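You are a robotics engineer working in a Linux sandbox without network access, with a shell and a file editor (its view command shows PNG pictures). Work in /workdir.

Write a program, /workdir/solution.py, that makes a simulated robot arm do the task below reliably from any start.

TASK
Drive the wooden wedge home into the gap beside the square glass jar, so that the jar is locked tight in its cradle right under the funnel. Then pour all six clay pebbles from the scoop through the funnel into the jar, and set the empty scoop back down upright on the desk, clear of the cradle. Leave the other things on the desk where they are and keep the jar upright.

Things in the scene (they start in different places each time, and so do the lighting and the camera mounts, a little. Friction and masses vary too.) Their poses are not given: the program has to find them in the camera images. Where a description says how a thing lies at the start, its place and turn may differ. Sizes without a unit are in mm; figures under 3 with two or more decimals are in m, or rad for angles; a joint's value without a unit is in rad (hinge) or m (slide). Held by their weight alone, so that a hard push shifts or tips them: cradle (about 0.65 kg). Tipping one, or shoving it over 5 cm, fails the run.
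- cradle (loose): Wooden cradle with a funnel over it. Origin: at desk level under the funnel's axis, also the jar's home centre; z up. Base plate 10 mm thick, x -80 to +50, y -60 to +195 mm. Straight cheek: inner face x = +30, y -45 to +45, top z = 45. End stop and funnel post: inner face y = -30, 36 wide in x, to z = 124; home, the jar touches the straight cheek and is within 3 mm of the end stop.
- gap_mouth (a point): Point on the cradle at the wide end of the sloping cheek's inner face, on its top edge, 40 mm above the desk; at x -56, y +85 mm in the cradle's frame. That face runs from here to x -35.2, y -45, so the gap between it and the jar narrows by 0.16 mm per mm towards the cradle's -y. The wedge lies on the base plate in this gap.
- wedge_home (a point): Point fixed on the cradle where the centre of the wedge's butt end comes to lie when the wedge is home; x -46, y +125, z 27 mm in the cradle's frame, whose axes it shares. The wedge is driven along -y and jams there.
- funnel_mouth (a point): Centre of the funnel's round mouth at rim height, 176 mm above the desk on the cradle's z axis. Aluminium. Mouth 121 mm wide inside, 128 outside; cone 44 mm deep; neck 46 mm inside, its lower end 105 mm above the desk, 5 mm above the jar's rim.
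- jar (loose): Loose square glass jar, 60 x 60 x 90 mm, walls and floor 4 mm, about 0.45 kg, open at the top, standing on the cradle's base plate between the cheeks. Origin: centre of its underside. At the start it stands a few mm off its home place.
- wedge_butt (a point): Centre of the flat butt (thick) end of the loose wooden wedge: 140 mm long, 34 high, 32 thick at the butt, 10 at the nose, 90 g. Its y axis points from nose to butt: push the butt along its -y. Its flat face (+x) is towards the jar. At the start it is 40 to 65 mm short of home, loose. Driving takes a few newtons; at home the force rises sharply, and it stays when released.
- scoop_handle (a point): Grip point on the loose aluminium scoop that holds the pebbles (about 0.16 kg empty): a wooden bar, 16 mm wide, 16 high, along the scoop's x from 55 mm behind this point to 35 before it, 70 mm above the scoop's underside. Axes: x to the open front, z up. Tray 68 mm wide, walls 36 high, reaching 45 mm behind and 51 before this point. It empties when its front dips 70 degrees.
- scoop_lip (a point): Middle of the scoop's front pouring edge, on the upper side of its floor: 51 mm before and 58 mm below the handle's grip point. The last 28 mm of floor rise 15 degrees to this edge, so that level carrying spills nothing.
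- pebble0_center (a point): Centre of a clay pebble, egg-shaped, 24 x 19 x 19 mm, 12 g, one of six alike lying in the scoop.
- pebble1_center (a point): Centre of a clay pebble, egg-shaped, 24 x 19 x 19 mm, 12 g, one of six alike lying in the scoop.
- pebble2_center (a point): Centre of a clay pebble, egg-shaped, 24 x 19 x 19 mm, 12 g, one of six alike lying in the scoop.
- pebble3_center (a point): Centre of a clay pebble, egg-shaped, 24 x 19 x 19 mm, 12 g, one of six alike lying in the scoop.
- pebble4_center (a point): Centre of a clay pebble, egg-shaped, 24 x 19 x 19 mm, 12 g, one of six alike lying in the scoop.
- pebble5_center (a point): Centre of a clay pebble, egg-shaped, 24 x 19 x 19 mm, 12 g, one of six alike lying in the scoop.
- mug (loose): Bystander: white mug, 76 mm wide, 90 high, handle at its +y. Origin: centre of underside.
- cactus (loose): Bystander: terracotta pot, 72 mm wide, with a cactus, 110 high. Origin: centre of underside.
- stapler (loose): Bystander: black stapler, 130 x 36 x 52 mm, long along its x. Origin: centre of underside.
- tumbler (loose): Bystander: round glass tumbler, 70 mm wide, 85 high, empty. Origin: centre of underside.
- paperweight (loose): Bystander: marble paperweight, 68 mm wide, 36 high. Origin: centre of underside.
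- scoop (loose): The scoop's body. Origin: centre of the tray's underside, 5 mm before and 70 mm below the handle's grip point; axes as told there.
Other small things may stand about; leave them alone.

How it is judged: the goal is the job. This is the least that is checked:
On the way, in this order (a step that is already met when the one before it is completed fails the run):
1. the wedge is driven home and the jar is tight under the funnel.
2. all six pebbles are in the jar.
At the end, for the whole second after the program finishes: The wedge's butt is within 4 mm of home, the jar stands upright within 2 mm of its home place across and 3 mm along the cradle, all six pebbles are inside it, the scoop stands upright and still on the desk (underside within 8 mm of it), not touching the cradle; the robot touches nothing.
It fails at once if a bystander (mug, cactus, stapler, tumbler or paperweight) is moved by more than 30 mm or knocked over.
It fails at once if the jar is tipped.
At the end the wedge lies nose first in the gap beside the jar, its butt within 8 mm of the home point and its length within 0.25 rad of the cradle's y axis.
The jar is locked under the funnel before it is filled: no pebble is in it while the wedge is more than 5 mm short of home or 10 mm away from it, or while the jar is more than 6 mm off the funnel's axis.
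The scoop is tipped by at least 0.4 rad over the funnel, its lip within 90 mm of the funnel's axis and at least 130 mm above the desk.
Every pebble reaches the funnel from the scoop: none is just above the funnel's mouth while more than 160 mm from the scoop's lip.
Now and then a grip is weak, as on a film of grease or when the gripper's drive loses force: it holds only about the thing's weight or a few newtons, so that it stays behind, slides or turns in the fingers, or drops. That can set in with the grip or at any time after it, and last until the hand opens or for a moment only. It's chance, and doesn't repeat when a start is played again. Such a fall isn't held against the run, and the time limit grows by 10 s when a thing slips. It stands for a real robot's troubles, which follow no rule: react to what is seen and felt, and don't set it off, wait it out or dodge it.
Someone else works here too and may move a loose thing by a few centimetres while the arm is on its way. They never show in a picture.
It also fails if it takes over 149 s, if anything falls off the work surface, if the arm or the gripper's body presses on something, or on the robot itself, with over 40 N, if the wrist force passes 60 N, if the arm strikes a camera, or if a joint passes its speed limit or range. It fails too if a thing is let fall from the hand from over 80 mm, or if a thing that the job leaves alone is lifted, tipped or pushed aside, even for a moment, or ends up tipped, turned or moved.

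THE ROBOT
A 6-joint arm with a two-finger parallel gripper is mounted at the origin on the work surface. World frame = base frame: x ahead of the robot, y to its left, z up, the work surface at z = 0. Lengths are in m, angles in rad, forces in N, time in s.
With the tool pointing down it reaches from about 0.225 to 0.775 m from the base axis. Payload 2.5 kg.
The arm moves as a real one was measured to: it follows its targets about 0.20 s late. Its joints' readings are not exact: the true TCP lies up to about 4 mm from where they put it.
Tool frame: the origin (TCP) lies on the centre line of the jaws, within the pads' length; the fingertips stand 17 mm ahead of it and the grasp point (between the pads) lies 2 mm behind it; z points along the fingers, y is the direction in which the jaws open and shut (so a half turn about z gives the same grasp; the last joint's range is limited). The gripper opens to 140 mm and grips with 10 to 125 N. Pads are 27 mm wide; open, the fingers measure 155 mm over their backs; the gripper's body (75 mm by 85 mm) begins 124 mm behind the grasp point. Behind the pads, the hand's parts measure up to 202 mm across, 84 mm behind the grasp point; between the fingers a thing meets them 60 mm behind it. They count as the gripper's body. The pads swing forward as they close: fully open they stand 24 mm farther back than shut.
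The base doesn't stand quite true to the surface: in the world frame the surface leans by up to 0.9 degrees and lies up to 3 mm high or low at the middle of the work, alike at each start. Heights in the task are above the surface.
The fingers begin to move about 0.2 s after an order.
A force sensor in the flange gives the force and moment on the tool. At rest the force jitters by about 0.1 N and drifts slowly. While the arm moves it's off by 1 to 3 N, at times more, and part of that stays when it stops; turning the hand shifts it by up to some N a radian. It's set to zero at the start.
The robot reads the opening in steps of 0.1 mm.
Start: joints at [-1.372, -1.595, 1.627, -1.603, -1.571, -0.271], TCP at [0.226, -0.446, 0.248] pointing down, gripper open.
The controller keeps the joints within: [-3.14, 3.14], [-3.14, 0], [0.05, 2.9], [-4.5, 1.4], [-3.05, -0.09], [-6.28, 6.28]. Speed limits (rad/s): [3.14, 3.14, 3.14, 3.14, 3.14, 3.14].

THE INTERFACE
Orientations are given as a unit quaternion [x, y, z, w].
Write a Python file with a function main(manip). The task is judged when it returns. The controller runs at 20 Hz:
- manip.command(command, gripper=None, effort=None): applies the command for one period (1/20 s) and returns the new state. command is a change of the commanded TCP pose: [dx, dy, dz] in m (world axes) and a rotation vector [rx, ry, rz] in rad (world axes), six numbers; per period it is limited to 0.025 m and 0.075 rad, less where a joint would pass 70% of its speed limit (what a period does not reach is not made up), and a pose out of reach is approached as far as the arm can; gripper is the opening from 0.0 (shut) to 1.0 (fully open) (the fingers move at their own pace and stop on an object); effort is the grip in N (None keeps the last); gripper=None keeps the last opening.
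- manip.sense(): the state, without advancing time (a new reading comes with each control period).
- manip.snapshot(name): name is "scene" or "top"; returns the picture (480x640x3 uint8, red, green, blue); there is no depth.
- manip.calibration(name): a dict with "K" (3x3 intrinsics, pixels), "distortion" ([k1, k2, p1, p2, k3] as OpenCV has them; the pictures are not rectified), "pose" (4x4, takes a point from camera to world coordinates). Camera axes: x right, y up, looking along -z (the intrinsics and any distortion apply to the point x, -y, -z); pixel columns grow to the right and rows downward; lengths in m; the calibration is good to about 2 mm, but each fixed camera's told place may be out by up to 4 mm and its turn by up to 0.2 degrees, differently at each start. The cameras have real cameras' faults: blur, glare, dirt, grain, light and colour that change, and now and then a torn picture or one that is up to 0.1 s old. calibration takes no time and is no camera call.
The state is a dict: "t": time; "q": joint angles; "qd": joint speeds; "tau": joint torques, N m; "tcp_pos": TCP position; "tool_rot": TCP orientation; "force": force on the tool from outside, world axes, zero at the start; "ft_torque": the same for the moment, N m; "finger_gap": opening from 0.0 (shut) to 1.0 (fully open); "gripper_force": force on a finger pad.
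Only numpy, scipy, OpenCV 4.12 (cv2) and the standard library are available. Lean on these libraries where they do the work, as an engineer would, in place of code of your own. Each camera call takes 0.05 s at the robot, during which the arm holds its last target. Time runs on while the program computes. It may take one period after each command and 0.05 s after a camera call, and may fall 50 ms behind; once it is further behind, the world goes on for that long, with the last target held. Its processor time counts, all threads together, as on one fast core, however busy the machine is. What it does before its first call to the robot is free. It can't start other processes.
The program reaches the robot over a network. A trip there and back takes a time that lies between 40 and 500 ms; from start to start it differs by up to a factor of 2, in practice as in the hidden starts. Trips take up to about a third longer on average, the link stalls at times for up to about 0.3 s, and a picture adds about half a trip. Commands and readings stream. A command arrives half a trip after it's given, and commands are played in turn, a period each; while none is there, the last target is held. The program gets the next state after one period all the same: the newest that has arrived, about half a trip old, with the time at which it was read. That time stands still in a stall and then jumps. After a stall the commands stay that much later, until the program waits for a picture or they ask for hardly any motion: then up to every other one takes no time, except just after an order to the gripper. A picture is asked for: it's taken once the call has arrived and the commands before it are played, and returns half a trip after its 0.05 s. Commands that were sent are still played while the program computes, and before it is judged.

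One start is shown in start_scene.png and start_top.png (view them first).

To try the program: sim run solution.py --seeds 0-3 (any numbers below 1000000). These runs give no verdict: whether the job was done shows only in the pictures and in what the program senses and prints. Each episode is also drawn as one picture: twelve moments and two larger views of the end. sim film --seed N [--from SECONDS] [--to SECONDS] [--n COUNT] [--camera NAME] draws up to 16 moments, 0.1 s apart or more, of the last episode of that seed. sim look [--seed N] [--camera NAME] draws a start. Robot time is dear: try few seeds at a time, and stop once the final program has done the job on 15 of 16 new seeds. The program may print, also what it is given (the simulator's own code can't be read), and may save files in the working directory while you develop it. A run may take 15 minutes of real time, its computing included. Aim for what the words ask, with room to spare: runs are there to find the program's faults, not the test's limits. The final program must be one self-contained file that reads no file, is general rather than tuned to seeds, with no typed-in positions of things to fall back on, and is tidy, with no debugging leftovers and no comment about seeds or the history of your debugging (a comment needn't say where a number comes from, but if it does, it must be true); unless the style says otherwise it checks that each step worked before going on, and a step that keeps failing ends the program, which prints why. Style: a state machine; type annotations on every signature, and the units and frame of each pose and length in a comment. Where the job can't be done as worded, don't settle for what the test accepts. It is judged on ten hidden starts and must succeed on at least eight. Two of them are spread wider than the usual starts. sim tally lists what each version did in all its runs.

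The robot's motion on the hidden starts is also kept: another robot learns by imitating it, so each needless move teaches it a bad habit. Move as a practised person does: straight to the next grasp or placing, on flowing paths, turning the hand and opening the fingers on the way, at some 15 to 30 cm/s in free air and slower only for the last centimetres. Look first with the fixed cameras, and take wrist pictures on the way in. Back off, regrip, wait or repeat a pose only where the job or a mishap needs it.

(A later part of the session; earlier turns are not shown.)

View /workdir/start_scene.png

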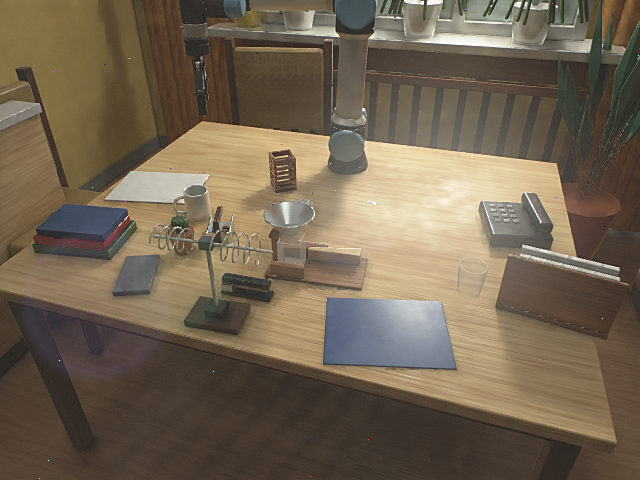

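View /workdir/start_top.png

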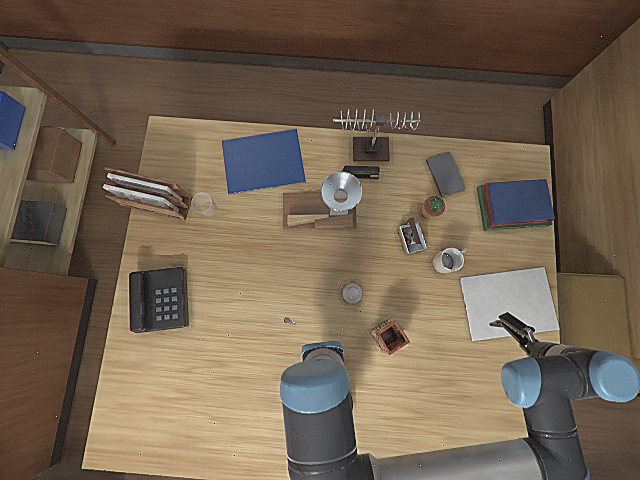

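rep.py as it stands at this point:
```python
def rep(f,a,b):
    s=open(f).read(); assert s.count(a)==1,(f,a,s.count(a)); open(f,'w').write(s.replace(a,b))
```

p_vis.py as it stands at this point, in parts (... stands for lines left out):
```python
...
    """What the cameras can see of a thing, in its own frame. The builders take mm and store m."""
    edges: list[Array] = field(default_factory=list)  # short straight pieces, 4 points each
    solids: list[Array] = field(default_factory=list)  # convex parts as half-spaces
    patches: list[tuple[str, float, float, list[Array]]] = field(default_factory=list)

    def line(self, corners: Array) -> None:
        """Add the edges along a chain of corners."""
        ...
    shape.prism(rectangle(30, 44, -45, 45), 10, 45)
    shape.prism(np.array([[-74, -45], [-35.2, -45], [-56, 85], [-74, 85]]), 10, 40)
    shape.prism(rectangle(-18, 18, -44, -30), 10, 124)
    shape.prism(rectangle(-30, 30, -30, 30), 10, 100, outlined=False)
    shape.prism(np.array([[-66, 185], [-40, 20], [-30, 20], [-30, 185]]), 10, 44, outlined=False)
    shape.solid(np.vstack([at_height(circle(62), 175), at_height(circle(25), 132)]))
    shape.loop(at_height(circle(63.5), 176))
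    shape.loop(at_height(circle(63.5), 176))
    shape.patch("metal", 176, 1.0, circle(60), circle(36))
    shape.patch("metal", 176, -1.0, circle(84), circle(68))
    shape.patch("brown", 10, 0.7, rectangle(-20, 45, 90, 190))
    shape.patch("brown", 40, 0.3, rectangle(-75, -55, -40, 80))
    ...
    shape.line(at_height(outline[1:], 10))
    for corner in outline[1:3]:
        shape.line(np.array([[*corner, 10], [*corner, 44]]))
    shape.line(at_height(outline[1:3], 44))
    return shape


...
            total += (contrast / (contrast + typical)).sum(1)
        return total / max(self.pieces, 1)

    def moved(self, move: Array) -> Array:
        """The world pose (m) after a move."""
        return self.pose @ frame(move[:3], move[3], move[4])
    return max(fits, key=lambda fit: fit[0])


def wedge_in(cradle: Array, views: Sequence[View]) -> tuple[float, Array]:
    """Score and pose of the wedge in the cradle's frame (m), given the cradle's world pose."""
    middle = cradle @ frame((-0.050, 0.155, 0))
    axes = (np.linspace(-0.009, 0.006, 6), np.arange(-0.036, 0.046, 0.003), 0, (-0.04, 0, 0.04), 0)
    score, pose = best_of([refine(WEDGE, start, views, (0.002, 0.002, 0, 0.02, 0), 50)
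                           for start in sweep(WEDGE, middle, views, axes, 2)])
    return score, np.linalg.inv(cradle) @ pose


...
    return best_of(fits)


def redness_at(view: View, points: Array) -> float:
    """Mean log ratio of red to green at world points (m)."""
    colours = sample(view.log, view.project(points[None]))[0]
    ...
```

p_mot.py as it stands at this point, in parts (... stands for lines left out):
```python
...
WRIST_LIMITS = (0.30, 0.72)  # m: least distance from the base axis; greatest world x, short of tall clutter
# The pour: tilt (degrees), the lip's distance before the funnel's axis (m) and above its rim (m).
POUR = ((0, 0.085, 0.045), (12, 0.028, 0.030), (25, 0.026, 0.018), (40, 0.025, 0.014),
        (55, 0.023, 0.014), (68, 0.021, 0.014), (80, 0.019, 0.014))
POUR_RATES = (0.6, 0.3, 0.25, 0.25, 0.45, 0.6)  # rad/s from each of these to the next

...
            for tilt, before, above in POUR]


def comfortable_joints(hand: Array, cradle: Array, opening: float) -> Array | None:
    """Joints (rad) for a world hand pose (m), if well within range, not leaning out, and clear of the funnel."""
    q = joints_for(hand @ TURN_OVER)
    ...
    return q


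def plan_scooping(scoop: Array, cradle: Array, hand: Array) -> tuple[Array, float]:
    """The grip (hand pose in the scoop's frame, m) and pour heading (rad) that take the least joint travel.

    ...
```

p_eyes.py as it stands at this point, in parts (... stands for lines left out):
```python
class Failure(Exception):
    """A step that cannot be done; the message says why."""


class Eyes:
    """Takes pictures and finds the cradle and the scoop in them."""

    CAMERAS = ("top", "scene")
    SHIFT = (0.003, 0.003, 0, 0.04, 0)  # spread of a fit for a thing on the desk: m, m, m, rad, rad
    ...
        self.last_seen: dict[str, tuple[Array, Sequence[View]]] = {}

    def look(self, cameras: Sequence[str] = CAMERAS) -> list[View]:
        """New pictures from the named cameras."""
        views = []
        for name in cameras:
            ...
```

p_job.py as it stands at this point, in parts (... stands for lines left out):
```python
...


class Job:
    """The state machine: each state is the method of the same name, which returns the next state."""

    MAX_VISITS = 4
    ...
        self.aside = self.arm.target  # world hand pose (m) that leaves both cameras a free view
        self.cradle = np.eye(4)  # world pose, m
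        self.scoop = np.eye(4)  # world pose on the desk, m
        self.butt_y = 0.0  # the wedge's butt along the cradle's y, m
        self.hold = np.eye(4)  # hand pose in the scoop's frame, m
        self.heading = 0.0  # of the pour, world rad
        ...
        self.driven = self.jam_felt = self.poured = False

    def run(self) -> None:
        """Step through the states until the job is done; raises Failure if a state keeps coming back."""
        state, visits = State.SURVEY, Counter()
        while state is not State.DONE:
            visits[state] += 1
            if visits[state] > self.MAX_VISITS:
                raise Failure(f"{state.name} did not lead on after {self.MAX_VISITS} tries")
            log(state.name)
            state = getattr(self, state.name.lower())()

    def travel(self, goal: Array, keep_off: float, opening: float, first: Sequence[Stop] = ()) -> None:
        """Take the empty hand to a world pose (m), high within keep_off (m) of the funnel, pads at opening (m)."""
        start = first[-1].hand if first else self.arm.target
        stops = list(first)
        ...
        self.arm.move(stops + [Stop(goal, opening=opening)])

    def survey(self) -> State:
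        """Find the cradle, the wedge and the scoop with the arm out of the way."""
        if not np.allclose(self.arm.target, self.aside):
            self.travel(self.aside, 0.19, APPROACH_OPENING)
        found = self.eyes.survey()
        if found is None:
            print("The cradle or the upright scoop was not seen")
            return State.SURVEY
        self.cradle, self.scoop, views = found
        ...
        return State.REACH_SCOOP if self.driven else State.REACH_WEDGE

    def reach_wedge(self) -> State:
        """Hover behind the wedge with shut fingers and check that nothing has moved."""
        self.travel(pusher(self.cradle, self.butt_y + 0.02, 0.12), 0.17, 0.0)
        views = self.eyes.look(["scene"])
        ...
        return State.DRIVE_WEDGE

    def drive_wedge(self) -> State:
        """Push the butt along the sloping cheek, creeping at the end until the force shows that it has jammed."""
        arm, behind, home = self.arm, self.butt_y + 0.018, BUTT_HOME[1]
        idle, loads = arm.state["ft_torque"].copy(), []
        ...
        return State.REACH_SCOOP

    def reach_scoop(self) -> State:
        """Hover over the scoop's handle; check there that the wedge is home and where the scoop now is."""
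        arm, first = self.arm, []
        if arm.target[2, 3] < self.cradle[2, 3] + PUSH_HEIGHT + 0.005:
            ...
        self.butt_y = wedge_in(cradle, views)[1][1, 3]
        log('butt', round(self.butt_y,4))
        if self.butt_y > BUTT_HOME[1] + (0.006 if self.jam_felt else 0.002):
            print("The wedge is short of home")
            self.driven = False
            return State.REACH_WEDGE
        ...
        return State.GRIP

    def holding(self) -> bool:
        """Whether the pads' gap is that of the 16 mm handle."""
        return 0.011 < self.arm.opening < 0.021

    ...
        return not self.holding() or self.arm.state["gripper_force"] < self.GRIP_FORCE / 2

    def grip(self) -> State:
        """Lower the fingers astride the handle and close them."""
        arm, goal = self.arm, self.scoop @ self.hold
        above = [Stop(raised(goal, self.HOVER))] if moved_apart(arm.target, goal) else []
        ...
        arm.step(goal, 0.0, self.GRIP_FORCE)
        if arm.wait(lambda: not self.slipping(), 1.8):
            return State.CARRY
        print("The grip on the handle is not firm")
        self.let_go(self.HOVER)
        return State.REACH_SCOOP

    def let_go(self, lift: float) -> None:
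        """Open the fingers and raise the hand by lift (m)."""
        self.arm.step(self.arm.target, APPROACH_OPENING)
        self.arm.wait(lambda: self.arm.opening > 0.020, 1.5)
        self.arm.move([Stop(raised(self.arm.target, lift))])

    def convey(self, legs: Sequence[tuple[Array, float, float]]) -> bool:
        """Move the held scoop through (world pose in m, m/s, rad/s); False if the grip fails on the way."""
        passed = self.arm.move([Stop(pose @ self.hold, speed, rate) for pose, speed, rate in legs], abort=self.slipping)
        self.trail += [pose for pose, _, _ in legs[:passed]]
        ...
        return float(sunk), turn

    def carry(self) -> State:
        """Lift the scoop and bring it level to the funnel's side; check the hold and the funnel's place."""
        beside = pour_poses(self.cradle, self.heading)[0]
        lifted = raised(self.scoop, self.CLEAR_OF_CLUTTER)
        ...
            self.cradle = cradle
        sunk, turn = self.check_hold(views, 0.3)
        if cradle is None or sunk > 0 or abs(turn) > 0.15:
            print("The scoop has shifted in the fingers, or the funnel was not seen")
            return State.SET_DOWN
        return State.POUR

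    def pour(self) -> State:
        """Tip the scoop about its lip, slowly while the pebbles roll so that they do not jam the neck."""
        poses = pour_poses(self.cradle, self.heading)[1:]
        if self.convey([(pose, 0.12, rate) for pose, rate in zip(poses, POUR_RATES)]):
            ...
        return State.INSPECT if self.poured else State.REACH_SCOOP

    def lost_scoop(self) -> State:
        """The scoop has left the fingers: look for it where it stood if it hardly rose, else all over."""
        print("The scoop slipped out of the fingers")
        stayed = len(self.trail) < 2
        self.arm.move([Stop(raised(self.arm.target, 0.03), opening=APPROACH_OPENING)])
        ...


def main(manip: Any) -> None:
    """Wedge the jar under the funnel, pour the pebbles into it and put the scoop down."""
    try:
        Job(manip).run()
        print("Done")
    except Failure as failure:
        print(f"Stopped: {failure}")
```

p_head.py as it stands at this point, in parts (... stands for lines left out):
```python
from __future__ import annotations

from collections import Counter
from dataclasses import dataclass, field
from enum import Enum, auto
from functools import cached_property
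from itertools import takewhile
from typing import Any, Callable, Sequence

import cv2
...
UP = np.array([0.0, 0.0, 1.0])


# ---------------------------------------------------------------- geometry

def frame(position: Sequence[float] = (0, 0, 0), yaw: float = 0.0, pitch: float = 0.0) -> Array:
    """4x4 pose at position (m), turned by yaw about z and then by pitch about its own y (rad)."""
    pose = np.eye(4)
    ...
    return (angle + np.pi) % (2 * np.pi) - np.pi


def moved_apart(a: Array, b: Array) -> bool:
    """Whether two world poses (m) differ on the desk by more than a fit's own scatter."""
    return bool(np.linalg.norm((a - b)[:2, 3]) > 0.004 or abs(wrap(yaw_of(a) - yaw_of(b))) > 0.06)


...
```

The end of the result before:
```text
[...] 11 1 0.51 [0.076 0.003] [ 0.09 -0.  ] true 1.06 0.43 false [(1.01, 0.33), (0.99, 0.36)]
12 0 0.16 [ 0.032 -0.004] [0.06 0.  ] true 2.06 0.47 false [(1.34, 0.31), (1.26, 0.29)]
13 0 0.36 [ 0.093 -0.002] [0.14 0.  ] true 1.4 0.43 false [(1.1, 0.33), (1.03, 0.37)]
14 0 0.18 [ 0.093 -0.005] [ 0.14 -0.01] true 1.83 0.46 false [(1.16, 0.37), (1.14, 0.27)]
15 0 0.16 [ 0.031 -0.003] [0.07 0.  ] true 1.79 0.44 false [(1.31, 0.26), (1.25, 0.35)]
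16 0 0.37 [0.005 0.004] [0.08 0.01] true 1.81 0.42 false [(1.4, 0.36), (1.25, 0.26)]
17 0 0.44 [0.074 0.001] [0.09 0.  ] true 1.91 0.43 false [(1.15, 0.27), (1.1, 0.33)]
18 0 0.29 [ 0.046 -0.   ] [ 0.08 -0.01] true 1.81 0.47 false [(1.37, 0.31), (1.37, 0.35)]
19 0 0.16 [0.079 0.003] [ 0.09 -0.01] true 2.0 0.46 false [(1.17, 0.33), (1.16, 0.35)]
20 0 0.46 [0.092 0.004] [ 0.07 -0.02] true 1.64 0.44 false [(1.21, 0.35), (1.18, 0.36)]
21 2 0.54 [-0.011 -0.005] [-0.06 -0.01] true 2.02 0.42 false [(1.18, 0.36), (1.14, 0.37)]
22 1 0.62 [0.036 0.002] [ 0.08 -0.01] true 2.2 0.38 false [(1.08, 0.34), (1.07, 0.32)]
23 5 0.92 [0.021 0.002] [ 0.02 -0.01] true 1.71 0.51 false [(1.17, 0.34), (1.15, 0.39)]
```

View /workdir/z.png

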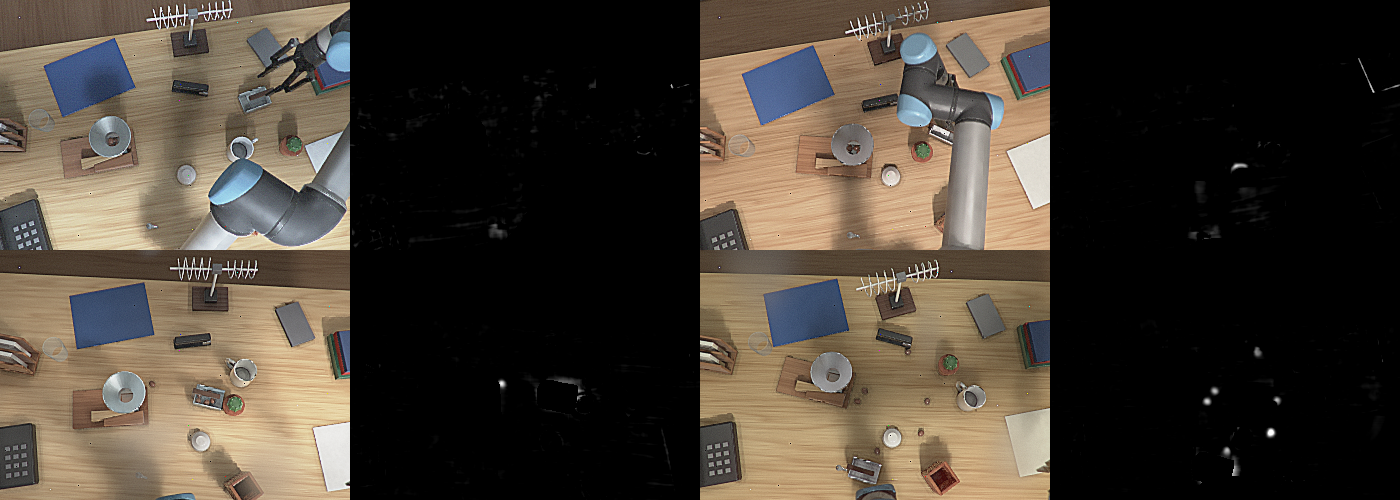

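```bash
cd /workdir; python3 - <<'E'
from rep import rep
s=open('p_vis.py').read();s=s[:s.index('def redness_at')]+'''def funnel_blocked(cradle: Array, view: View) -> bool:
    """Whether clay shows in the throat of the funnel, seen from the side; cradle is a world pose (m)."""
    def redness(points: Array) -> float:
        colours = sample(view.log, view.project(apply(cradle, points)[None]))[0]
        return float(np.mean(colours[:, 0] - colours[:, 1]))

    return redness(at_height(circle(0.012), 0.148)) > redness(at_height(circle(0.035), FUNNEL_RIM)) + 0.1


def count_strays(before: View, after: View, ignored: Sequence[tuple[Shape, Array]]) -> int:
    """How many pebble-sized spots of clay colour are new on the desk, outside the ignored (shape, world pose in m)."""
    def spots(view: View) -> Array:
        clay = 3 * view.log[..., 0] - 4 * view.log[..., 1]
        return cv2.morphologyEx(cv2.GaussianBlur(clay, (0, 0), 1.5), cv2.MORPH_TOPHAT, np.ones((13, 13)))

    region = np.zeros_like(after.free)
    cv2.fillConvexPoly(region, after.project(at_height(rectangle(*WORKSPACE), 0)).astype(np.int32), 1)
    for shape, pose in ignored:
        outline = cv2.convexHull(after.project(apply(pose, np.vstack(shape.edges))))
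        cv2.fillConvexPoly(region, outline.astype(np.int32), 0)
    region = cv2.erode(region & cv2.erode(before.free & after.free, np.ones((21, 21))), np.ones((7, 7)))
    new = (spots(after) - cv2.dilate(spots(before), np.ones((3, 3))) > 0.4) & (after.materials["brown"] > 0.5)
    blobs = cv2.connectedComponentsWithStats(new * region)[2][1:]
    return sum(area >= 8 and max(width, height) <= 14 for _, _, width, height, area in blobs.tolist())


'''
open('p_vis.py','w').write(s)
rep('p_vis.py',"""    shape.loop(at_height(circle(63.5), 176))
    shape.loop(at_height(circle(63.5), 176))
""","""    for _ in range(2):  # the rim is the surest edge, so it counts twice
        shape.loop(at_height(circle(63.5), 176))
""")
rep('p_vis.py',"    shape.line(at_height(outline[1:3], 44))\n","    shape.line(at_height(outline[1:3], 44))  # the butt's edge counts twice\n")
rep('p_vis.py',"    shape.prism(np.array([[-66, 185], [-40, 20], [-30, 20], [-30, 185]]), 10, 44, outlined=False)\n","    shape.prism(np.array([[-66, 185], [-40, 20], [-30, 20], [-30, 185]]), 10, 44, outlined=False)  # the wedge's lane\n")
rep('p_vis.py',"10, 100, outlined=False)\n","10, 100, outlined=False)  # the jar\n")
rep('p_vis.py',"    patches: list[tuple[str, float, float, list[Array]]] = field(default_factory=list)\n","    patches: list[tuple[str, float, float, list[Array]]] = field(default_factory=list)  # see patch()\n")
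rep('p_mot.py',"(80, 0.019, 0.014)","(82, 0.019, 0.014)")
rep('p_mot.py','''def comfortable_joints(''','''def resting_place(scoop: Array, cradle: Array) -> Array:
    """The scoop's world pose (m) on the desk, shifted if need be to stand 12 mm clear of the cradle."""
    away = scoop[:3, 3] - apply(cradle, (-0.015, 0.0675, 0))
    away = away * (1, 1, 0) / np.linalg.norm(away[:2])
    while clearance(cradle, apply(scoop, np.vstack(SCOOP.edges))[:, :2]).min() < 0.012:
        scoop = frame(0.003 * away) @ scoop
    return scoop


def comfortable_joints(''')
E
cat > p_eyes.py <<'E'
def clearance(cradle: Array, places: Array) -> Array:
    """Distance (m) of places (x, y in world m) from the base plate of a cradle at a world pose (m)."""
    local = (places - cradle[:2, 3]) @ cradle[:2, :2]
    return np.linalg.norm(local - local.clip((-0.080, -0.060), (0.050, 0.195)), axis=-1)


@dataclass
class Sighting:
    """The cradle and the scoop as found in a pair of pictures of the whole desk."""
    views: list[View]
    cradle: Array  # world pose, m
    scoop: Array  # world pose, m
    scoop_merit: float


class Eyes:
    """Takes pictures and finds the cradle and the scoop in them."""

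    CAMERAS = ("top", "scene")
    SHIFT = (0.003, 0.003, 0, 0.04, 0)  # spread of a fit for a thing on the desk: m, m, m, rad, rad
    GOOD_FIT = 0.33

    def __init__(self, manip: Any) -> None:
        self.manip = manip
        self.finders = {"cradle": Finder(CRADLE, 0.006), "scoop": Finder(SCOOP, 0.004)}
        self.offsets = {name: np.zeros(3) for name in self.CAMERAS}  # corrections of the cameras' places, world m
        self.sightings: list[Sighting] = []

    def look(self, cameras: Sequence[str] = CAMERAS) -> list[View]:
        """New pictures from the named cameras."""
        views = []
        for name in cameras:
            picture, state = self.manip.snapshot(name), self.manip.sense()
            view = View(name, picture, self.manip.calibration(name), state["q"], state["finger_gap"] * FULL_OPENING)
            view.pose[:3, 3] += self.offsets[name]
            views.append(view)
        return views

    def find(self, name: str, views: Sequence[View], allowed: Callable[[Array], Array],
             count: int) -> tuple[float, Array]:
        """Merit and world pose (m) of the best of count matches, by colour from above and edges in all views."""
        finder, fits = self.finders[name], []
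        for colour, start in finder.candidates(views[0], count, allowed):
            edges, pose = refine(finder.shape, start, views, (0.004, 0.004, 0, 0.07, 0))
            fits.append((colour + 5 * edges, pose))
        return best_of(fits)

    def survey(self) -> Sighting | None:
        """Search the whole desk; the cradle, seen by both cameras, also serves to make them agree."""
        views = self.look()
        funnel = self.find("cradle", views[:1], lambda places: places[..., 0] > 0, 3)[1]
        turned = [sweep(CRADLE, funnel @ frame(yaw=yaw), views[:1], (0, 0, 0, np.linspace(-0.4, 0.4, 41), 0), 1)[0]
                  for yaw in np.radians(np.arange(0, 360, 45))]
        cradle = best_of([refine(CRADLE, pose, views[:1], self.SHIFT, 40) for pose in turned])[1]
        side_score, from_side = refine(CRADLE, cradle, views[1:], (0.007, 0.005, 0, 0.01, 0), 200)
        if side_score < self.GOOD_FIT:
            return None
        gap = (from_side - cradle)[:3, 3]
        shift = gap * (0.3, 0.5, 0)  # the oblique camera judges world x, its line of sight, less well
        for view, correction in zip(views, (shift, shift - gap)):
            view.pose[:3, 3] += correction
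            self.offsets[view.name] += correction
        cradle = refine(CRADLE, frame(shift) @ cradle, views, (0.001, 0.001, 0, 0.01, 0), 40)[1]
        merit, scoop = self.find("scoop", views, lambda places: clearance(cradle, places) > 0.025, 6)
        sighting = Sighting(views, cradle, scoop, merit)
        if not self.believable(sighting):
            return None
        self.sightings.append(sighting)
        return sighting

    def believable(self, sighting: Sighting) -> bool:
        """Whether the match is the upright scoop, and not some clutter that was there from the start."""
        score = EdgeFit(SCOOP, sighting.scoop, sighting.views).as_posed()
        if not self.sightings:
            return score > self.GOOD_FIT
        first = self.sightings[0]
        is_old = (distance(sighting.scoop, first.scoop) > 0.03
                  and EdgeFit(SCOOP, sighting.scoop, first.views).as_posed() > 0.9 * score)
        return score > self.GOOD_FIT and sighting.scoop_merit > 0.8 * first.scoop_merit and not is_old

    def track(self, name: str, expected: Array, views: Sequence[View]) -> Array | None:
        """World pose (m) of a thing expected at a world pose, searched for nearby if it fits there no longer."""
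        shape, last, cameras = self.finders[name].shape, self.sightings[-1], [view.name for view in views]
        usual = EdgeFit(shape, getattr(last, name), [view for view in last.views if view.name in cameras]).as_posed()
        score, pose = refine(shape, expected, views, self.SHIFT, 200)
        if score < 0.88 * usual:
            steps = np.arange(-0.06, 0.061, 0.006)
            starts = sweep(shape, expected, views, (steps, steps, 0, np.linspace(-0.3, 0.3, 7), 0), 5)
            fits = [refine(shape, start, views, self.SHIFT, 50)[1] for start in starts]
            score, pose = best_of([(score, pose)] + [refine(shape, fit, views, self.SHIFT, 100) for fit in fits])
        log('track', name, round(score, 2), round(usual, 2), ((pose - expected)[:3, 3] * 1e3).round(1), round(wrap(yaw_of(pose) - yaw_of(expected)), 3))
        return pose if score > 0.8 * usual else None

    def recheck(self, cameras: Sequence[str], **expected: Array) -> tuple[list[View], dict[str, Array]] | None:
        """New views and world poses (m) of the named things; a surprise is confirmed with both cameras."""
        for chosen in (cameras, self.CAMERAS):
            views = self.look(chosen)
            poses = {name: self.track(name, pose, views) for name, pose in expected.items()}
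            found = all(pose is not None for pose in poses.values())
            if found and all(distance(poses[name], pose) < 0.015 for name, pose in expected.items()):
                break
        return (views, poses) if found else None


E
cat > p_job.py <<'E'
# ---------------------------------------------------------------- the job

class State(Enum):
    SURVEY = auto()
    REACH_WEDGE = auto()
    DRIVE_WEDGE = auto()
    REACH_SCOOP = auto()
    GRIP = auto()
    CARRY = auto()
    POUR = auto()
    SET_DOWN = auto()
    LOST_SCOOP = auto()
    INSPECT = auto()
    DONE = auto()


class Job:
    """The state machine: each state is the method of the same name, which returns the next state."""

    MAX_VISITS = 5
    LAST_GRIP_TIME = 118.0  # s; a later grip could not be finished in time
    GRIP_FORCE = 40.0  # N
    JAM_RISE, PUSH_LIMIT = 2.0, 20.0  # N: the sharp rise of the push that marks home; the most that is pushed
    TOUCH_FORCE = 4.0  # N that tell that the scoop has met the desk
    SENSOR_TO_BUTT = 0.235  # m from the flange down to the contact with the wedge
    HOVER = 0.085  # m above the grip from which the scoop is checked
    CLEAR_OF_CLUTTER = 0.14  # m of lift that takes the scoop over the things around it
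    MOST_SLIDE = 0.03  # m that the handle can slide down the pads and still be held
    EMPTYING_DIP = np.radians(70)  # rad

    def __init__(self, manip: Any) -> None:
        self.eyes = Eyes(manip)
        self.arm = Arm(manip)
        self.aside = self.arm.target  # world hand pose (m) that leaves both cameras a free view
        self.cradle = np.eye(4)  # world pose, m
        self.scoop = np.eye(4)  # world pose of its place on the desk, m
        self.butt_y = 0.0  # the wedge's butt along the cradle's y, m
        self.hold = np.eye(4)  # hand pose in the scoop's frame, m
        self.heading = 0.0  # of the pour, world rad
        self.trail: list[Array] = []  # world poses (m) that the held scoop has passed
        self.driven = self.jam_felt = self.slipped = self.poured = False

    def run(self) -> None:
        """Step through the states until the job is done; raises Failure if a state keeps coming back."""
        state, visits = State.SURVEY, Counter()
        while state is not State.DONE:
            visits[state] += 1
            if visits[state] > self.MAX_VISITS:
                raise Failure(f"{state.name} did not lead on after {self.MAX_VISITS} tries")
            log(state.name)
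            state = getattr(self, state.name.lower())()

    # -- states

    def survey(self) -> State:
        """Find the cradle, the wedge and the scoop with the arm out of the way."""
        if not np.allclose(self.arm.target, self.aside):
            self.travel(self.aside, 0.19, APPROACH_OPENING)
        sighting = self.eyes.survey()
        if sighting is None:
            print("The cradle or the upright scoop was not seen")
            return State.SURVEY
        self.cradle, self.scoop = sighting.cradle, sighting.scoop
        self.butt_y = butt_along(self.cradle, sighting.views)
        log('cradle', self.cradle[:3,3].round(3), round(yaw_of(self.cradle),2), 'scoop', self.scoop[:3,3].round(3), round(yaw_of(self.scoop),2), 'butt', round(self.butt_y,4))
        if self.poured and distance(resting_place(self.scoop, self.cradle), self.scoop) < 0.007:
            return State.INSPECT
        return State.REACH_SCOOP if self.driven else State.REACH_WEDGE

    def reach_wedge(self) -> State:
        """Hover behind the wedge with shut fingers and check that nothing has moved."""
        self.travel(pusher(self.cradle, self.butt_y + 0.02, 0.12), 0.17, 0.0)
        seen = self.eyes.recheck(["scene"], cradle=self.cradle)
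        if seen is None:
            return State.SURVEY
        views, poses = seen
        if moved_apart(poses["cradle"], self.cradle):
            self.cradle = poses["cradle"]
        self.butt_y = max(self.butt_y, butt_along(poses["cradle"], views))
        return State.DRIVE_WEDGE

    def drive_wedge(self) -> State:
        """Push the butt along the sloping cheek, creeping at the end until the force shows that it has jammed."""
        arm, cradle, behind, home = self.arm, self.cradle, self.butt_y + 0.018, BUTT_HOME[1]
        idle, loads = arm.state["ft_torque"].copy(), []

        def jammed() -> bool:
            # The moment is a far steadier measure of a load at the fingertips than the force is.
            # Shifting the jar raises push and sideways drag alike; at home only the push rises.
            push, drag = (arm.state["ft_torque"] - idle) @ cradle[:3, :2] * (1, -1) / self.SENSOR_TO_BUTT
            if (arm.hand - pusher(cradle, home))[:3, 3] @ cradle[:3, 1] < 0.012:
                loads.append(push - drag)
            risen = len(loads) > 3 and min(loads[-2:]) - np.median(loads) > self.JAM_RISE
            return bool(risen or push > self.PUSH_LIMIT)

        above = pusher(cradle, behind, 0.12)
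        stops = [Stop(above)] if distance(above, arm.target) > 0.012 else []
        stops += [Stop(pusher(cradle, behind, 0.075), 0.2), Stop(pusher(cradle, behind), SLOW),
                  Stop(pusher(cradle, home + 0.012), 0.06), Stop(pusher(cradle, home - 0.002), 0.025),
                  Stop(pusher(cradle, home - 0.020), 0.007)]
        self.jam_felt = arm.move(stops, blend=0.3, abort=jammed) < len(stops)
        log('jam', self.jam_felt, round(apply(np.linalg.inv(self.cradle), arm.target[:3,3])[1]-.0135-home,4), np.round(loads[-1:],1))
        self.driven = True
        return State.REACH_SCOOP

    def reach_scoop(self) -> State:
        """Hover over the scoop's handle; check there that the wedge is home and where the scoop now is."""
        arm, first = self.arm, []
        if arm.target[2, 3] < self.cradle[2, 3] + PUSH_HEIGHT + 0.005:
            back = frame(self.cradle[:3, 1] * 0.010) @ arm.target
            first = [Stop(raised(back, 0.006), SLOW), Stop(raised(back, 0.10))]
        self.hold, self.heading = plan_scooping(self.scoop, self.cradle, arm.target, arm.state["q"])
        log('plan', round(np.degrees(np.arccos(self.hold[2,2]))), round(np.degrees(self.heading)))
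        self.travel(raised(self.scoop @ self.hold, self.HOVER), 0.19, APPROACH_OPENING, first)
        seen = self.eyes.recheck(Eyes.CAMERAS, cradle=self.cradle, scoop=self.scoop)
        if seen is None:
            return State.SURVEY
        views, poses = seen
        self.cradle = poses["cradle"]
        self.butt_y = butt_along(self.cradle, views)
        log('butt', round(self.butt_y,4))
        if self.butt_y > BUTT_HOME[1] + (0.006 if self.jam_felt else 0.002):
            print("The wedge is short of home")
            self.driven = False
            return State.REACH_WEDGE
        if distance(poses["scoop"], self.scoop) > 0.015:
            self.hold, self.heading = plan_scooping(poses["scoop"], self.cradle, arm.target, arm.state["q"])
        if moved_apart(poses["scoop"], self.scoop):
            self.scoop = poses["scoop"]
        return State.GRIP

    def grip(self) -> State:
        """Lower the fingers astride the handle and close them."""
        arm, goal = self.arm, self.scoop @ self.hold
        if arm.state["t"] > self.LAST_GRIP_TIME:
            raise Failure("there is no time left for another grip")
        above = [Stop(raised(goal, self.HOVER))] if distance(arm.target, goal) > 0.012 else []
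        arm.move(above + [Stop(raised(goal, 0.035), 0.2), Stop(goal, SLOW)], blend=0.3)
        arm.step(goal, 0.0, self.GRIP_FORCE)
        if arm.wait(self.firm, 1.8):
            self.trail, self.slipped = [], False
            return State.CARRY
        print("The grip on the handle is not firm")
        self.let_go(self.HOVER)
        return State.REACH_SCOOP

    def carry(self) -> State:
        """Lift the scoop and bring it level to the funnel's side; check the hold and the funnel's place."""
        lift = [(raised(self.scoop, 0.02), SLOW, TURN_RATE)]
        if self.poured:  # the empty scoop only needs a better place
            self.convey(lift)
            return State.SET_DOWN
        beside, lifted = pour_poses(self.cradle, self.heading)[0], raised(self.scoop, self.CLEAR_OF_CLUTTER)
        high = past_funnel(beside, self.scoop, self.cradle, beside[2, 3] - self.cradle[2, 3], 0.17)
        high[:3, :3] = Slerp([0, 1], Rotation.from_matrix([lifted[:3, :3], beside[:3, :3]]))(0.15).as_matrix()
        if not self.convey(lift + [(pose, CARRY, TURN_RATE) for pose in (lifted, high, beside)]):
            return State.SET_DOWN
        seen = self.eyes.recheck(["scene"], cradle=self.cradle)
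        if seen is None:
            print("The funnel was not seen")
            return State.SET_DOWN
        views, poses = seen
        if moved_apart(poses["cradle"], self.cradle):
            self.cradle = poses["cradle"]
        turn = self.check_hold(views[-1], 0.3, 0.008)
        if self.slipped:
            self.turn_hold(turn)
            return State.SET_DOWN
        return State.POUR

    def pour(self) -> State:
        """Tip the scoop about its lip, slowly while the pebbles roll so that they do not jam the neck."""
        poses = pour_poses(self.cradle, self.heading)[1:]
        self.convey([(pose, 0.12, rate) for pose, rate in zip(poses, POUR_RATES)])
        if self.holding():
            dip = dip_of(self.arm.target @ np.linalg.inv(self.hold))
            turn = self.check_hold(self.eyes.look(["scene"])[0], dip, 0.013)
            self.poured = bool(dip + turn > self.EMPTYING_DIP)
            self.turn_hold(turn)
        return State.SET_DOWN

    def set_down(self) -> State:
        """Level the scoop and take it back the way it came; after a slip keep higher and feel for the desk."""
        arm = self.arm
        if not self.holding():
            return State.LOST_SCOOP
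        self.scoop = resting_place(self.scoop, self.cradle)
        rest, dip = self.scoop @ self.hold, dip_of(arm.target @ np.linalg.inv(self.hold))
        spare = self.MOST_SLIDE if self.slipped else 0.0
        stops = [Stop(raised(pose @ self.hold, spare), CARRY, 0.9 if dip_of(pose) > 0.01 else TURN_RATE)
                 for pose in reversed(self.trail[1:]) if dip_of(pose) < max(dip - 0.05, 0.01)]

        def lost() -> bool:
            self.slipped = self.slipped or not self.firm()
            return not self.holding()

        if arm.target[2, 3] > rest[2, 3] + self.MOST_SLIDE + 0.003:
            stops.append(Stop(raised(rest, self.MOST_SLIDE + 0.003)))
        if not self.slipped:
            stops += [Stop(raised(rest, 0.012), 0.1), Stop(raised(rest, 0.001), 0.035)]
        if stops and arm.move(stops, abort=lambda: lost() or (self.slipped and not spare)) < len(stops):
            return State.SET_DOWN if self.holding() else State.LOST_SCOOP
        arm.wait(lambda: arm.arrived(0.005), 1.0)
        if self.slipped:
            self.feel_for_desk(rest)
        self.let_go(0.13 if self.poured else self.HOVER)
        return State.INSPECT if self.poured else State.REACH_SCOOP

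    def lost_scoop(self) -> State:
        """The scoop has left the fingers: look for it where it stood if it hardly rose, else all over."""
        print("The scoop slipped out of the fingers")
        self.arm.move([Stop(raised(self.arm.target, 0.03), opening=APPROACH_OPENING)])
        return State.REACH_SCOOP if len(self.trail) < 2 else State.SURVEY

    def inspect(self) -> State:
        """Check the outcome: pebbles that left the scoop and are neither in the funnel nor about are in the jar."""
        seen = self.eyes.recheck(Eyes.CAMERAS, cradle=self.cradle, scoop=self.scoop)
        if seen is None:
            return State.SURVEY
        (top, scene), poses = seen
        cradle, first = poses["cradle"], self.eyes.sightings[0]
        log('end', round(butt_along(cradle, [top, scene]),4))
        if funnel_blocked(cradle, scene):
            raise Failure("pebbles are stuck in the funnel")
        strays = count_strays(first.views[0], top, [(CRADLE, first.cradle), (CRADLE, cradle), (SCOOP, poses["scoop"])])
        if strays:
            raise Failure(f"{strays} pebble(s) seem to lie on the desk")
        return State.DONE

    # -- what the states share

    def travel(self, goal: Array, keep_off: float, opening: float, first: Sequence[Stop] = ()) -> None:
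        """Take the empty hand to a world pose (m), high within keep_off (m) of the funnel, pads at opening (m)."""
        start = first[-1].hand if first else self.arm.target
        stops = list(first)
        if distance(goal, start) > 0.07:
            if start[2, 3] < TRAVEL_HEIGHT - 0.02:
                stops.append(Stop(past_funnel(goal, start, self.cradle, TRAVEL_HEIGHT, 0.19)))
            stops.append(Stop(past_funnel(start, goal, self.cradle, TRAVEL_HEIGHT, keep_off), opening=opening))
        self.arm.move(stops + [Stop(goal, opening=opening)])

    def holding(self) -> bool:
        """Whether the pads' gap is that of the 16 mm handle."""
        return 0.011 < self.arm.opening < 0.021

    def firm(self) -> bool:
        """Whether the pads are on the handle and press on it."""
        return self.holding() and self.arm.state["gripper_force"] > self.GRIP_FORCE / 3

    def convey(self, legs: Sequence[tuple[Array, float, float]]) -> bool:
        """Move the held scoop through (world pose in m, m/s, rad/s); False if the grip fails on the way."""
        stops = [Stop(pose @ self.hold, speed, rate) for pose, speed, rate in legs]
        passed = self.arm.move(stops, abort=lambda: not self.firm())
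        self.trail += [pose for pose, _, _ in legs[:passed]]
        if passed < len(legs):
            print("The grip has weakened")
            self.slipped = True
        return passed == len(legs)

    def check_hold(self, view: View, swing: float, tolerance: float) -> float:
        """How far (rad) the held scoop has turned, by swing (rad) at most; notes a slip if it sank by tolerance (m)."""
        for last_try in (False, True):
            expected = view.hand @ np.linalg.inv(self.hold)
            score, seen = scoop_in_hand(expected, [view], swing)
            sunk, turn = (apply(expected, HANDLE) - apply(seen, HANDLE))[2], dip_of(np.linalg.inv(expected) @ seen)
            log('hold', round(score,2), ((apply(seen, HANDLE) - apply(expected, HANDLE))*1e3).round(1), round(np.degrees(turn),1))
            if score > Eyes.GOOD_FIT and sunk < tolerance and abs(turn) < 0.18:
                return turn
            if not last_try:
                view = self.eyes.look(["scene"])[0]
        print("The scoop has shifted in the fingers")
        self.slipped = True
        return turn if score > Eyes.GOOD_FIT else 0.0

    def turn_hold(self, turn: float) -> None:
        """Allow for a turn (rad) of the scoop in the fingers, as far as the arm can when setting it down."""
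        for share in (1.0, 0.75, 0.5, 0.25):
            hold = swung(np.eye(4), -share * turn) @ self.hold
            if abs(turn) < 0.18 or comfortable_joints(self.scoop @ hold, self.cradle, 0.016) is not None:
                self.hold = hold
                return

    def feel_for_desk(self, rest: Array) -> None:
        """Creep down towards the world hand pose rest (m) until the scoop touches the desk."""
        arm, forces = self.arm, []

        def touched() -> bool:
            forces.append(arm.state["force"][2])
            return bool(forces[-1] - np.median(forces) > self.TOUCH_FORCE) or not self.holding()

        if arm.move([Stop(rest, 0.005)], blend=0.1, abort=touched) == 0:
            arm.move([Stop(raised(arm.target, max(0.0, (arm.hand - arm.target)[2, 3])))], blend=0.1)

    def let_go(self, lift: float) -> None:
        """Open the fingers and raise the hand by lift (m)."""
        self.arm.step(self.arm.target, APPROACH_OPENING)
        self.arm.wait(lambda: self.arm.opening > 0.020, 1.5)
        self.arm.move([Stop(raised(self.arm.target, lift))])


def main(manip: Any) -> None:
    """Wedge the jar under the funnel, pour the pebbles into it and put the scoop down."""
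    try:
        Job(manip).run()
        print("Done")
    except Failure as failure:
        print(f"Stopped: {failure}")
E
python3 - <<'E'
from rep import rep
rep('p_head.py',"def moved_apart(",'''def distance(a: Array, b: Array) -> float:
    """Horizontal distance (m) between two world poses."""
    return float(np.linalg.norm((a - b)[:2, 3]))


def moved_apart(''')
rep('p_head.py',"np.linalg.norm((a - b)[:2, 3]) > 0.004 or","distance(a, b) > 0.004 or")
rep('p_head.py',"""

# ---------------------------------------------------------------- geometry""",'''

class Failure(Exception):
    """A step that cannot be done; the message says why."""


# ---------------------------------------------------------------- geometry''')
rep('p_head.py',"from __future__",'''"""Wedge a jar under a funnel, pour six pebbles into it from a scoop, and set the scoop down.

The things are found by fitting wireframe models to the two fixed cameras; a state machine (Job) does the work.
Poses are 4x4 matrices in m. The world frame is the robot's base: x ahead, y to the left, z up.
"""
from __future__''')
rep('p_vis.py','''    def moved(self''','''    def as_posed(self) -> float:
        """The score with no move."""
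        return float(self.score(np.zeros((1, 5)))[0])

    def moved(self''')
rep('p_vis.py','''def wedge_in(cradle: Array, views: Sequence[View]) -> tuple[float, Array]:
    """Score and pose of the wedge in the cradle's frame (m), given the cradle's world pose."""''','''def butt_along(cradle: Array, views: Sequence[View]) -> float:
    """Where the wedge's butt lies along the y axis (m) of a cradle at a world pose (m)."""''')
rep('p_vis.py','''    score, pose = best_of([refine(WEDGE, start, views, (0.002, 0.002, 0, 0.02, 0), 50)
                           for start in sweep(WEDGE, middle, views, axes, 2)])
    return score, np.linalg.inv(cradle) @ pose''','''    wedge = best_of([refine(WEDGE, start, views, (0.002, 0.002, 0, 0.02, 0), 100)
                     for start in sweep(WEDGE, middle, views, axes, 3)])[1]
    return float((np.linalg.inv(cradle) @ wedge)[1, 3])''')
s=open('p_mot.py').read();s=s[:s.index('def plan_scooping')]+'''def plan_scooping(scoop: Array, cradle: Array, hand: Array, q: Array) -> tuple[Array, float]:
    """The hold (hand pose in the scoop's frame, m) and pour heading (world rad) that take the least joint travel.

    scoop, cradle and hand are world poses (m), q the joints now (rad). The hand leans back at the grip where it
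    can, so that it is still well above level at the end of the pour.
    """
    options = []
    for lean in np.radians((30, 15, 0, -15)):
        hold = frame(HANDLE, 0, -lean) @ frame((0, 0, -GRIP_DEPTH))
        if abs(wrap(yaw_of(scoop) - yaw_of(hand))) > np.pi / 2:
            hold = hold @ frame(yaw=np.pi)
        picks = [comfortable_joints(raised(scoop @ hold, lift), cradle, APPROACH_OPENING) for lift in (0.0, 0.15)]
        if any(pick is None for pick in picks):
            continue
        for heading in np.radians(np.arange(0, 360, 15)):
            pours = [comfortable_joints(pose @ hold, cradle, 0.016) for pose in pour_poses(cradle, heading)[::3]]
            if any(pour is None for pour in pours) or abs(wrap(heading - yaw_of(scoop))) > 2.8:
                continue
            path = np.unwrap([q, *picks, *pours], axis=0)
            if np.abs(path[:, 5]).max() < JOINT_HIGH[5] - 0.4:
                travel = np.abs(np.diff(path, axis=0)) @ (2, 2, 1, 1, 1, 0.7)
                options.append((travel[0] + 2 * travel[1:].sum() - 3 * lean, hold, float(heading)))
    if not options:
        raise Failure("no grip on the scoop lets the arm reach the funnel")
    return min(options, key=lambda option: option[0])[1:]


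'''
open('p_mot.py','w').write(s)
rep('p_head.py',"from itertools import takewhile\n","")
E
cat > kin.py <<'E'
exec(''.join(open(f).read() for f in('p_head.py','p_vis.py','p_eyes.py','p_mot.py','p_job.py')))
import sys
log=lambda *a:None
class M:
    def __init__(s):
        s.q=np.array([-1.372,-1.595,1.627,-1.603,-1.571,-.271]);s.T=link_frames(s.q)[-1]@frame(yaw=-np.pi/2);s.g=1;s.Q=[];s.G=[];s.bad=0;s.step=0
    def sense(s): return dict(t=len(s.Q)*.05,q=s.q,tcp_pos=s.T[:3,3],tool_rot=Rotation.from_matrix(s.T[:3,:3]).as_quat(),finger_gap=max(s.g,.107),gripper_force=40,ft_torque=np.zeros(3),force=np.zeros(3))
    def command(s,c,g=None,e=None):
        s.T=s.T.copy();s.T[:3,3]+=c[:3];s.T[:3,:3]=Rotation.from_rotvec(c[3:]).as_matrix()@s.T[:3,:3]
        s.step=max(s.step,np.linalg.norm(c[:3])/.025,np.linalg.norm(c[3:])/.075)
        if g is not None:s.g=g
        q=joints_for(s.T)
        if q is None: s.bad+=1
        else: s.q=s.q+wrap(q-s.q)
        s.Q.append(s.q);s.G.append(s.g*.14);return s.sense()
class Eyes:
    CAMERAS=1;GOOD_FIT=.3
    def __init__(s,m):pass
    def survey(s): return Sighting([],C,S,1)
    def recheck(s,c,**k): return [0],k
    def look(s,c): return [0]
butt_along=lambda c,v:.125 if J.driven else .18
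Job.check_hold=lambda *a:-.05
Job.inspect=lambda s:State.DONE
rng=np.random.default_rng(int(sys.argv[1]));n=0
while n<100:
    C=on_desk(rng.uniform((.42,-.08),(.68,.32)),rng.uniform(-.5,.5));S=on_desk(rng.uniform((.35,-.47),(.70,-.02)),rng.uniform(-np.pi,np.pi))
    if clearance(C,S[:2,3])<.085 or np.hypot(*S[:2,3])>.74 or np.hypot(*pusher(C,.2)[:2,3])>.775: continue
    n+=1;m=M();J=Job(m);desc=(C[:2,3].round(2),S[:2,3].round(2),round(np.degrees(yaw_of(S))))
    try:J.run()
    except Failure as f: print('FAIL',*desc,f);continue
    Q=np.array(m.Q);v=np.abs(np.diff(Q,axis=0)).max()/.05;lim=min((Q-JOINT_LOW).min(),(JOINT_HIGH-Q).min())
    cl=1;ant=1
    for q,g in zip(Q[::4],m.G[::4]):
        for a,b,r in arm_capsules(q,g)[2:]:
            P=np.linspace(a,b,4);p=P-C[:3,3]
            cl=min(cl,np.linalg.norm(np.c_[(np.hypot(p[:,0],p[:,1])-.064).clip(0),p[:,2]-p[:,2].clip(.13,.176)],axis=1).min()-r)
            ant=min(ant,np.linalg.norm(np.c_[.77-P[:,0],P[:,2]-.25,np.abs(P[:,1]+.08)-.2].clip(0),axis=1).min()-r)
    if m.bad or v>2 or lim<.15 or cl<.012 or m.step>1 or ant<.01: print(*desc,'bad',m.bad,'v %.2f lim %.2f funnel %.3f step %.2f ant %.3f lean %d head %d'%(v,lim,cl,m.step,ant,np.degrees(np.arccos(J.hold[2,2])),np.degrees(J.heading)))
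E
for i in 1 2 3; do OMP_NUM_THREADS=1 python3 kin.py $i > k$i.txt 2>&1 & done; wait; cat k?.txt
```

```text
FAIL [0.67 0.21] [ 0.45 -0.4 ] 169 no grip on the scoop lets the arm reach the funnel
FAIL [ 0.64 -0.05] [ 0.41 -0.3 ] -66 REACH_SCOOP did not lead on after 5 tries
FAIL [ 0.6  -0.01] [ 0.35 -0.35] -28 REACH_SCOOP did not lead on after 5 tries
FAIL [ 0.6  -0.03] [ 0.5  -0.17] -16 REACH_SCOOP did not lead on after 5 tries
FAIL [0.57 0.26] [ 0.48 -0.27] -48 no grip on the scoop lets the arm reach the funnel
FAIL [0.67 0.23] [ 0.62 -0.2 ] 150 no grip on the scoop lets the arm reach the funnel
FAIL [0.47 0.08] [ 0.64 -0.29] 171 REACH_SCOOP did not lead on after 5 tries
FAIL [0.47 0.32] [ 0.48 -0.18] -43 REACH_SCOOP did not lead on after 5 tries
FAIL [ 0.43 -0.01] [ 0.55 -0.4 ] 163 REACH_SCOOP did not lead on after 5 tries
FAIL [0.67 0.24] [ 0.65 -0.05] -172 no grip on the scoop lets the arm reach the funnel
FAIL [0.48 0.09] [ 0.66 -0.33] -172 REACH_SCOOP did not lead on after 5 tries
FAIL [0.61 0.11] [ 0.48 -0.23] -47 no grip on the scoop lets the arm reach the funnel
FAIL [0.65 0.29] [ 0.69 -0.14] 119 no grip on the scoop lets the arm reach the funnel
FAIL [0.63 0.05] [ 0.43 -0.31] -42 REACH_SCOOP did not lead on after 5 tries
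FAIL [0.68 0.1 ] [ 0.37 -0.29] -48 REACH_SCOOP did not lead on after 5 tries
FAIL [ 0.56 -0.08] [ 0.42 -0.27] -71 REACH_SCOOP did not lead on after 5 tries
[0.46 0.08] [ 0.69 -0.15] 86 bad 0 v 1.08 lim 0.60 funnel 0.024 step 0.60 ant 0.008 lean 27 head 105
FAIL [0.68 0.31] [ 0.44 -0.2 ] -23 no grip on the scoop lets the arm reach the funnel
FAIL [0.56 0.3 ] [ 0.44 -0.06] -36 no grip on the scoop lets the arm reach the funnel
[ 0.6  -0.04] [ 0.7  -0.22] -109 bad 0 v 1.03 lim 0.68 funnel 0.024 step 0.60 ant -0.006 lean 2 head 270
FAIL [0.57 0.09] [ 0.4 -0.1] -7 no grip on the scoop lets the arm reach the funnel
FAIL [0.57 0.31] [ 0.42 -0.19] -73 no grip on the scoop lets the arm reach the funnel
FAIL [0.56 0.08] [ 0.4  -0.28] -17 REACH_SCOOP did not lead on after 5 tries
FAIL [0.67 0.26] [ 0.63 -0.1 ] -89 no grip on the scoop lets the arm reach the funnel
FAIL [0.55 0.18] [ 0.35 -0.11] -24 no grip on the scoop lets the arm reach the funnel
FAIL [0.58 0.11] [ 0.42 -0.07] -13 no grip on the scoop lets the arm reach the funnel
FAIL [0.65 0.01] [ 0.49 -0.32] -14 REACH_SCOOP did not lead on after 5 tries
[0.56 0.23] [ 0.69 -0.26] 127 bad 0 v 1.22 lim 0.55 funnel 0.024 step 0.65 ant 0.010 lean 2 head 285
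FAIL [0.65 0.25] [ 0.56 -0.44] 137 no grip on the scoop lets the arm reach the funnel
[0.68 0.06] [ 0.52 -0.18] -158 bad 11 v 9.84 lim 0.01 funnel 0.024 step 0.73 ant 0.056 lean 27 head 90
```

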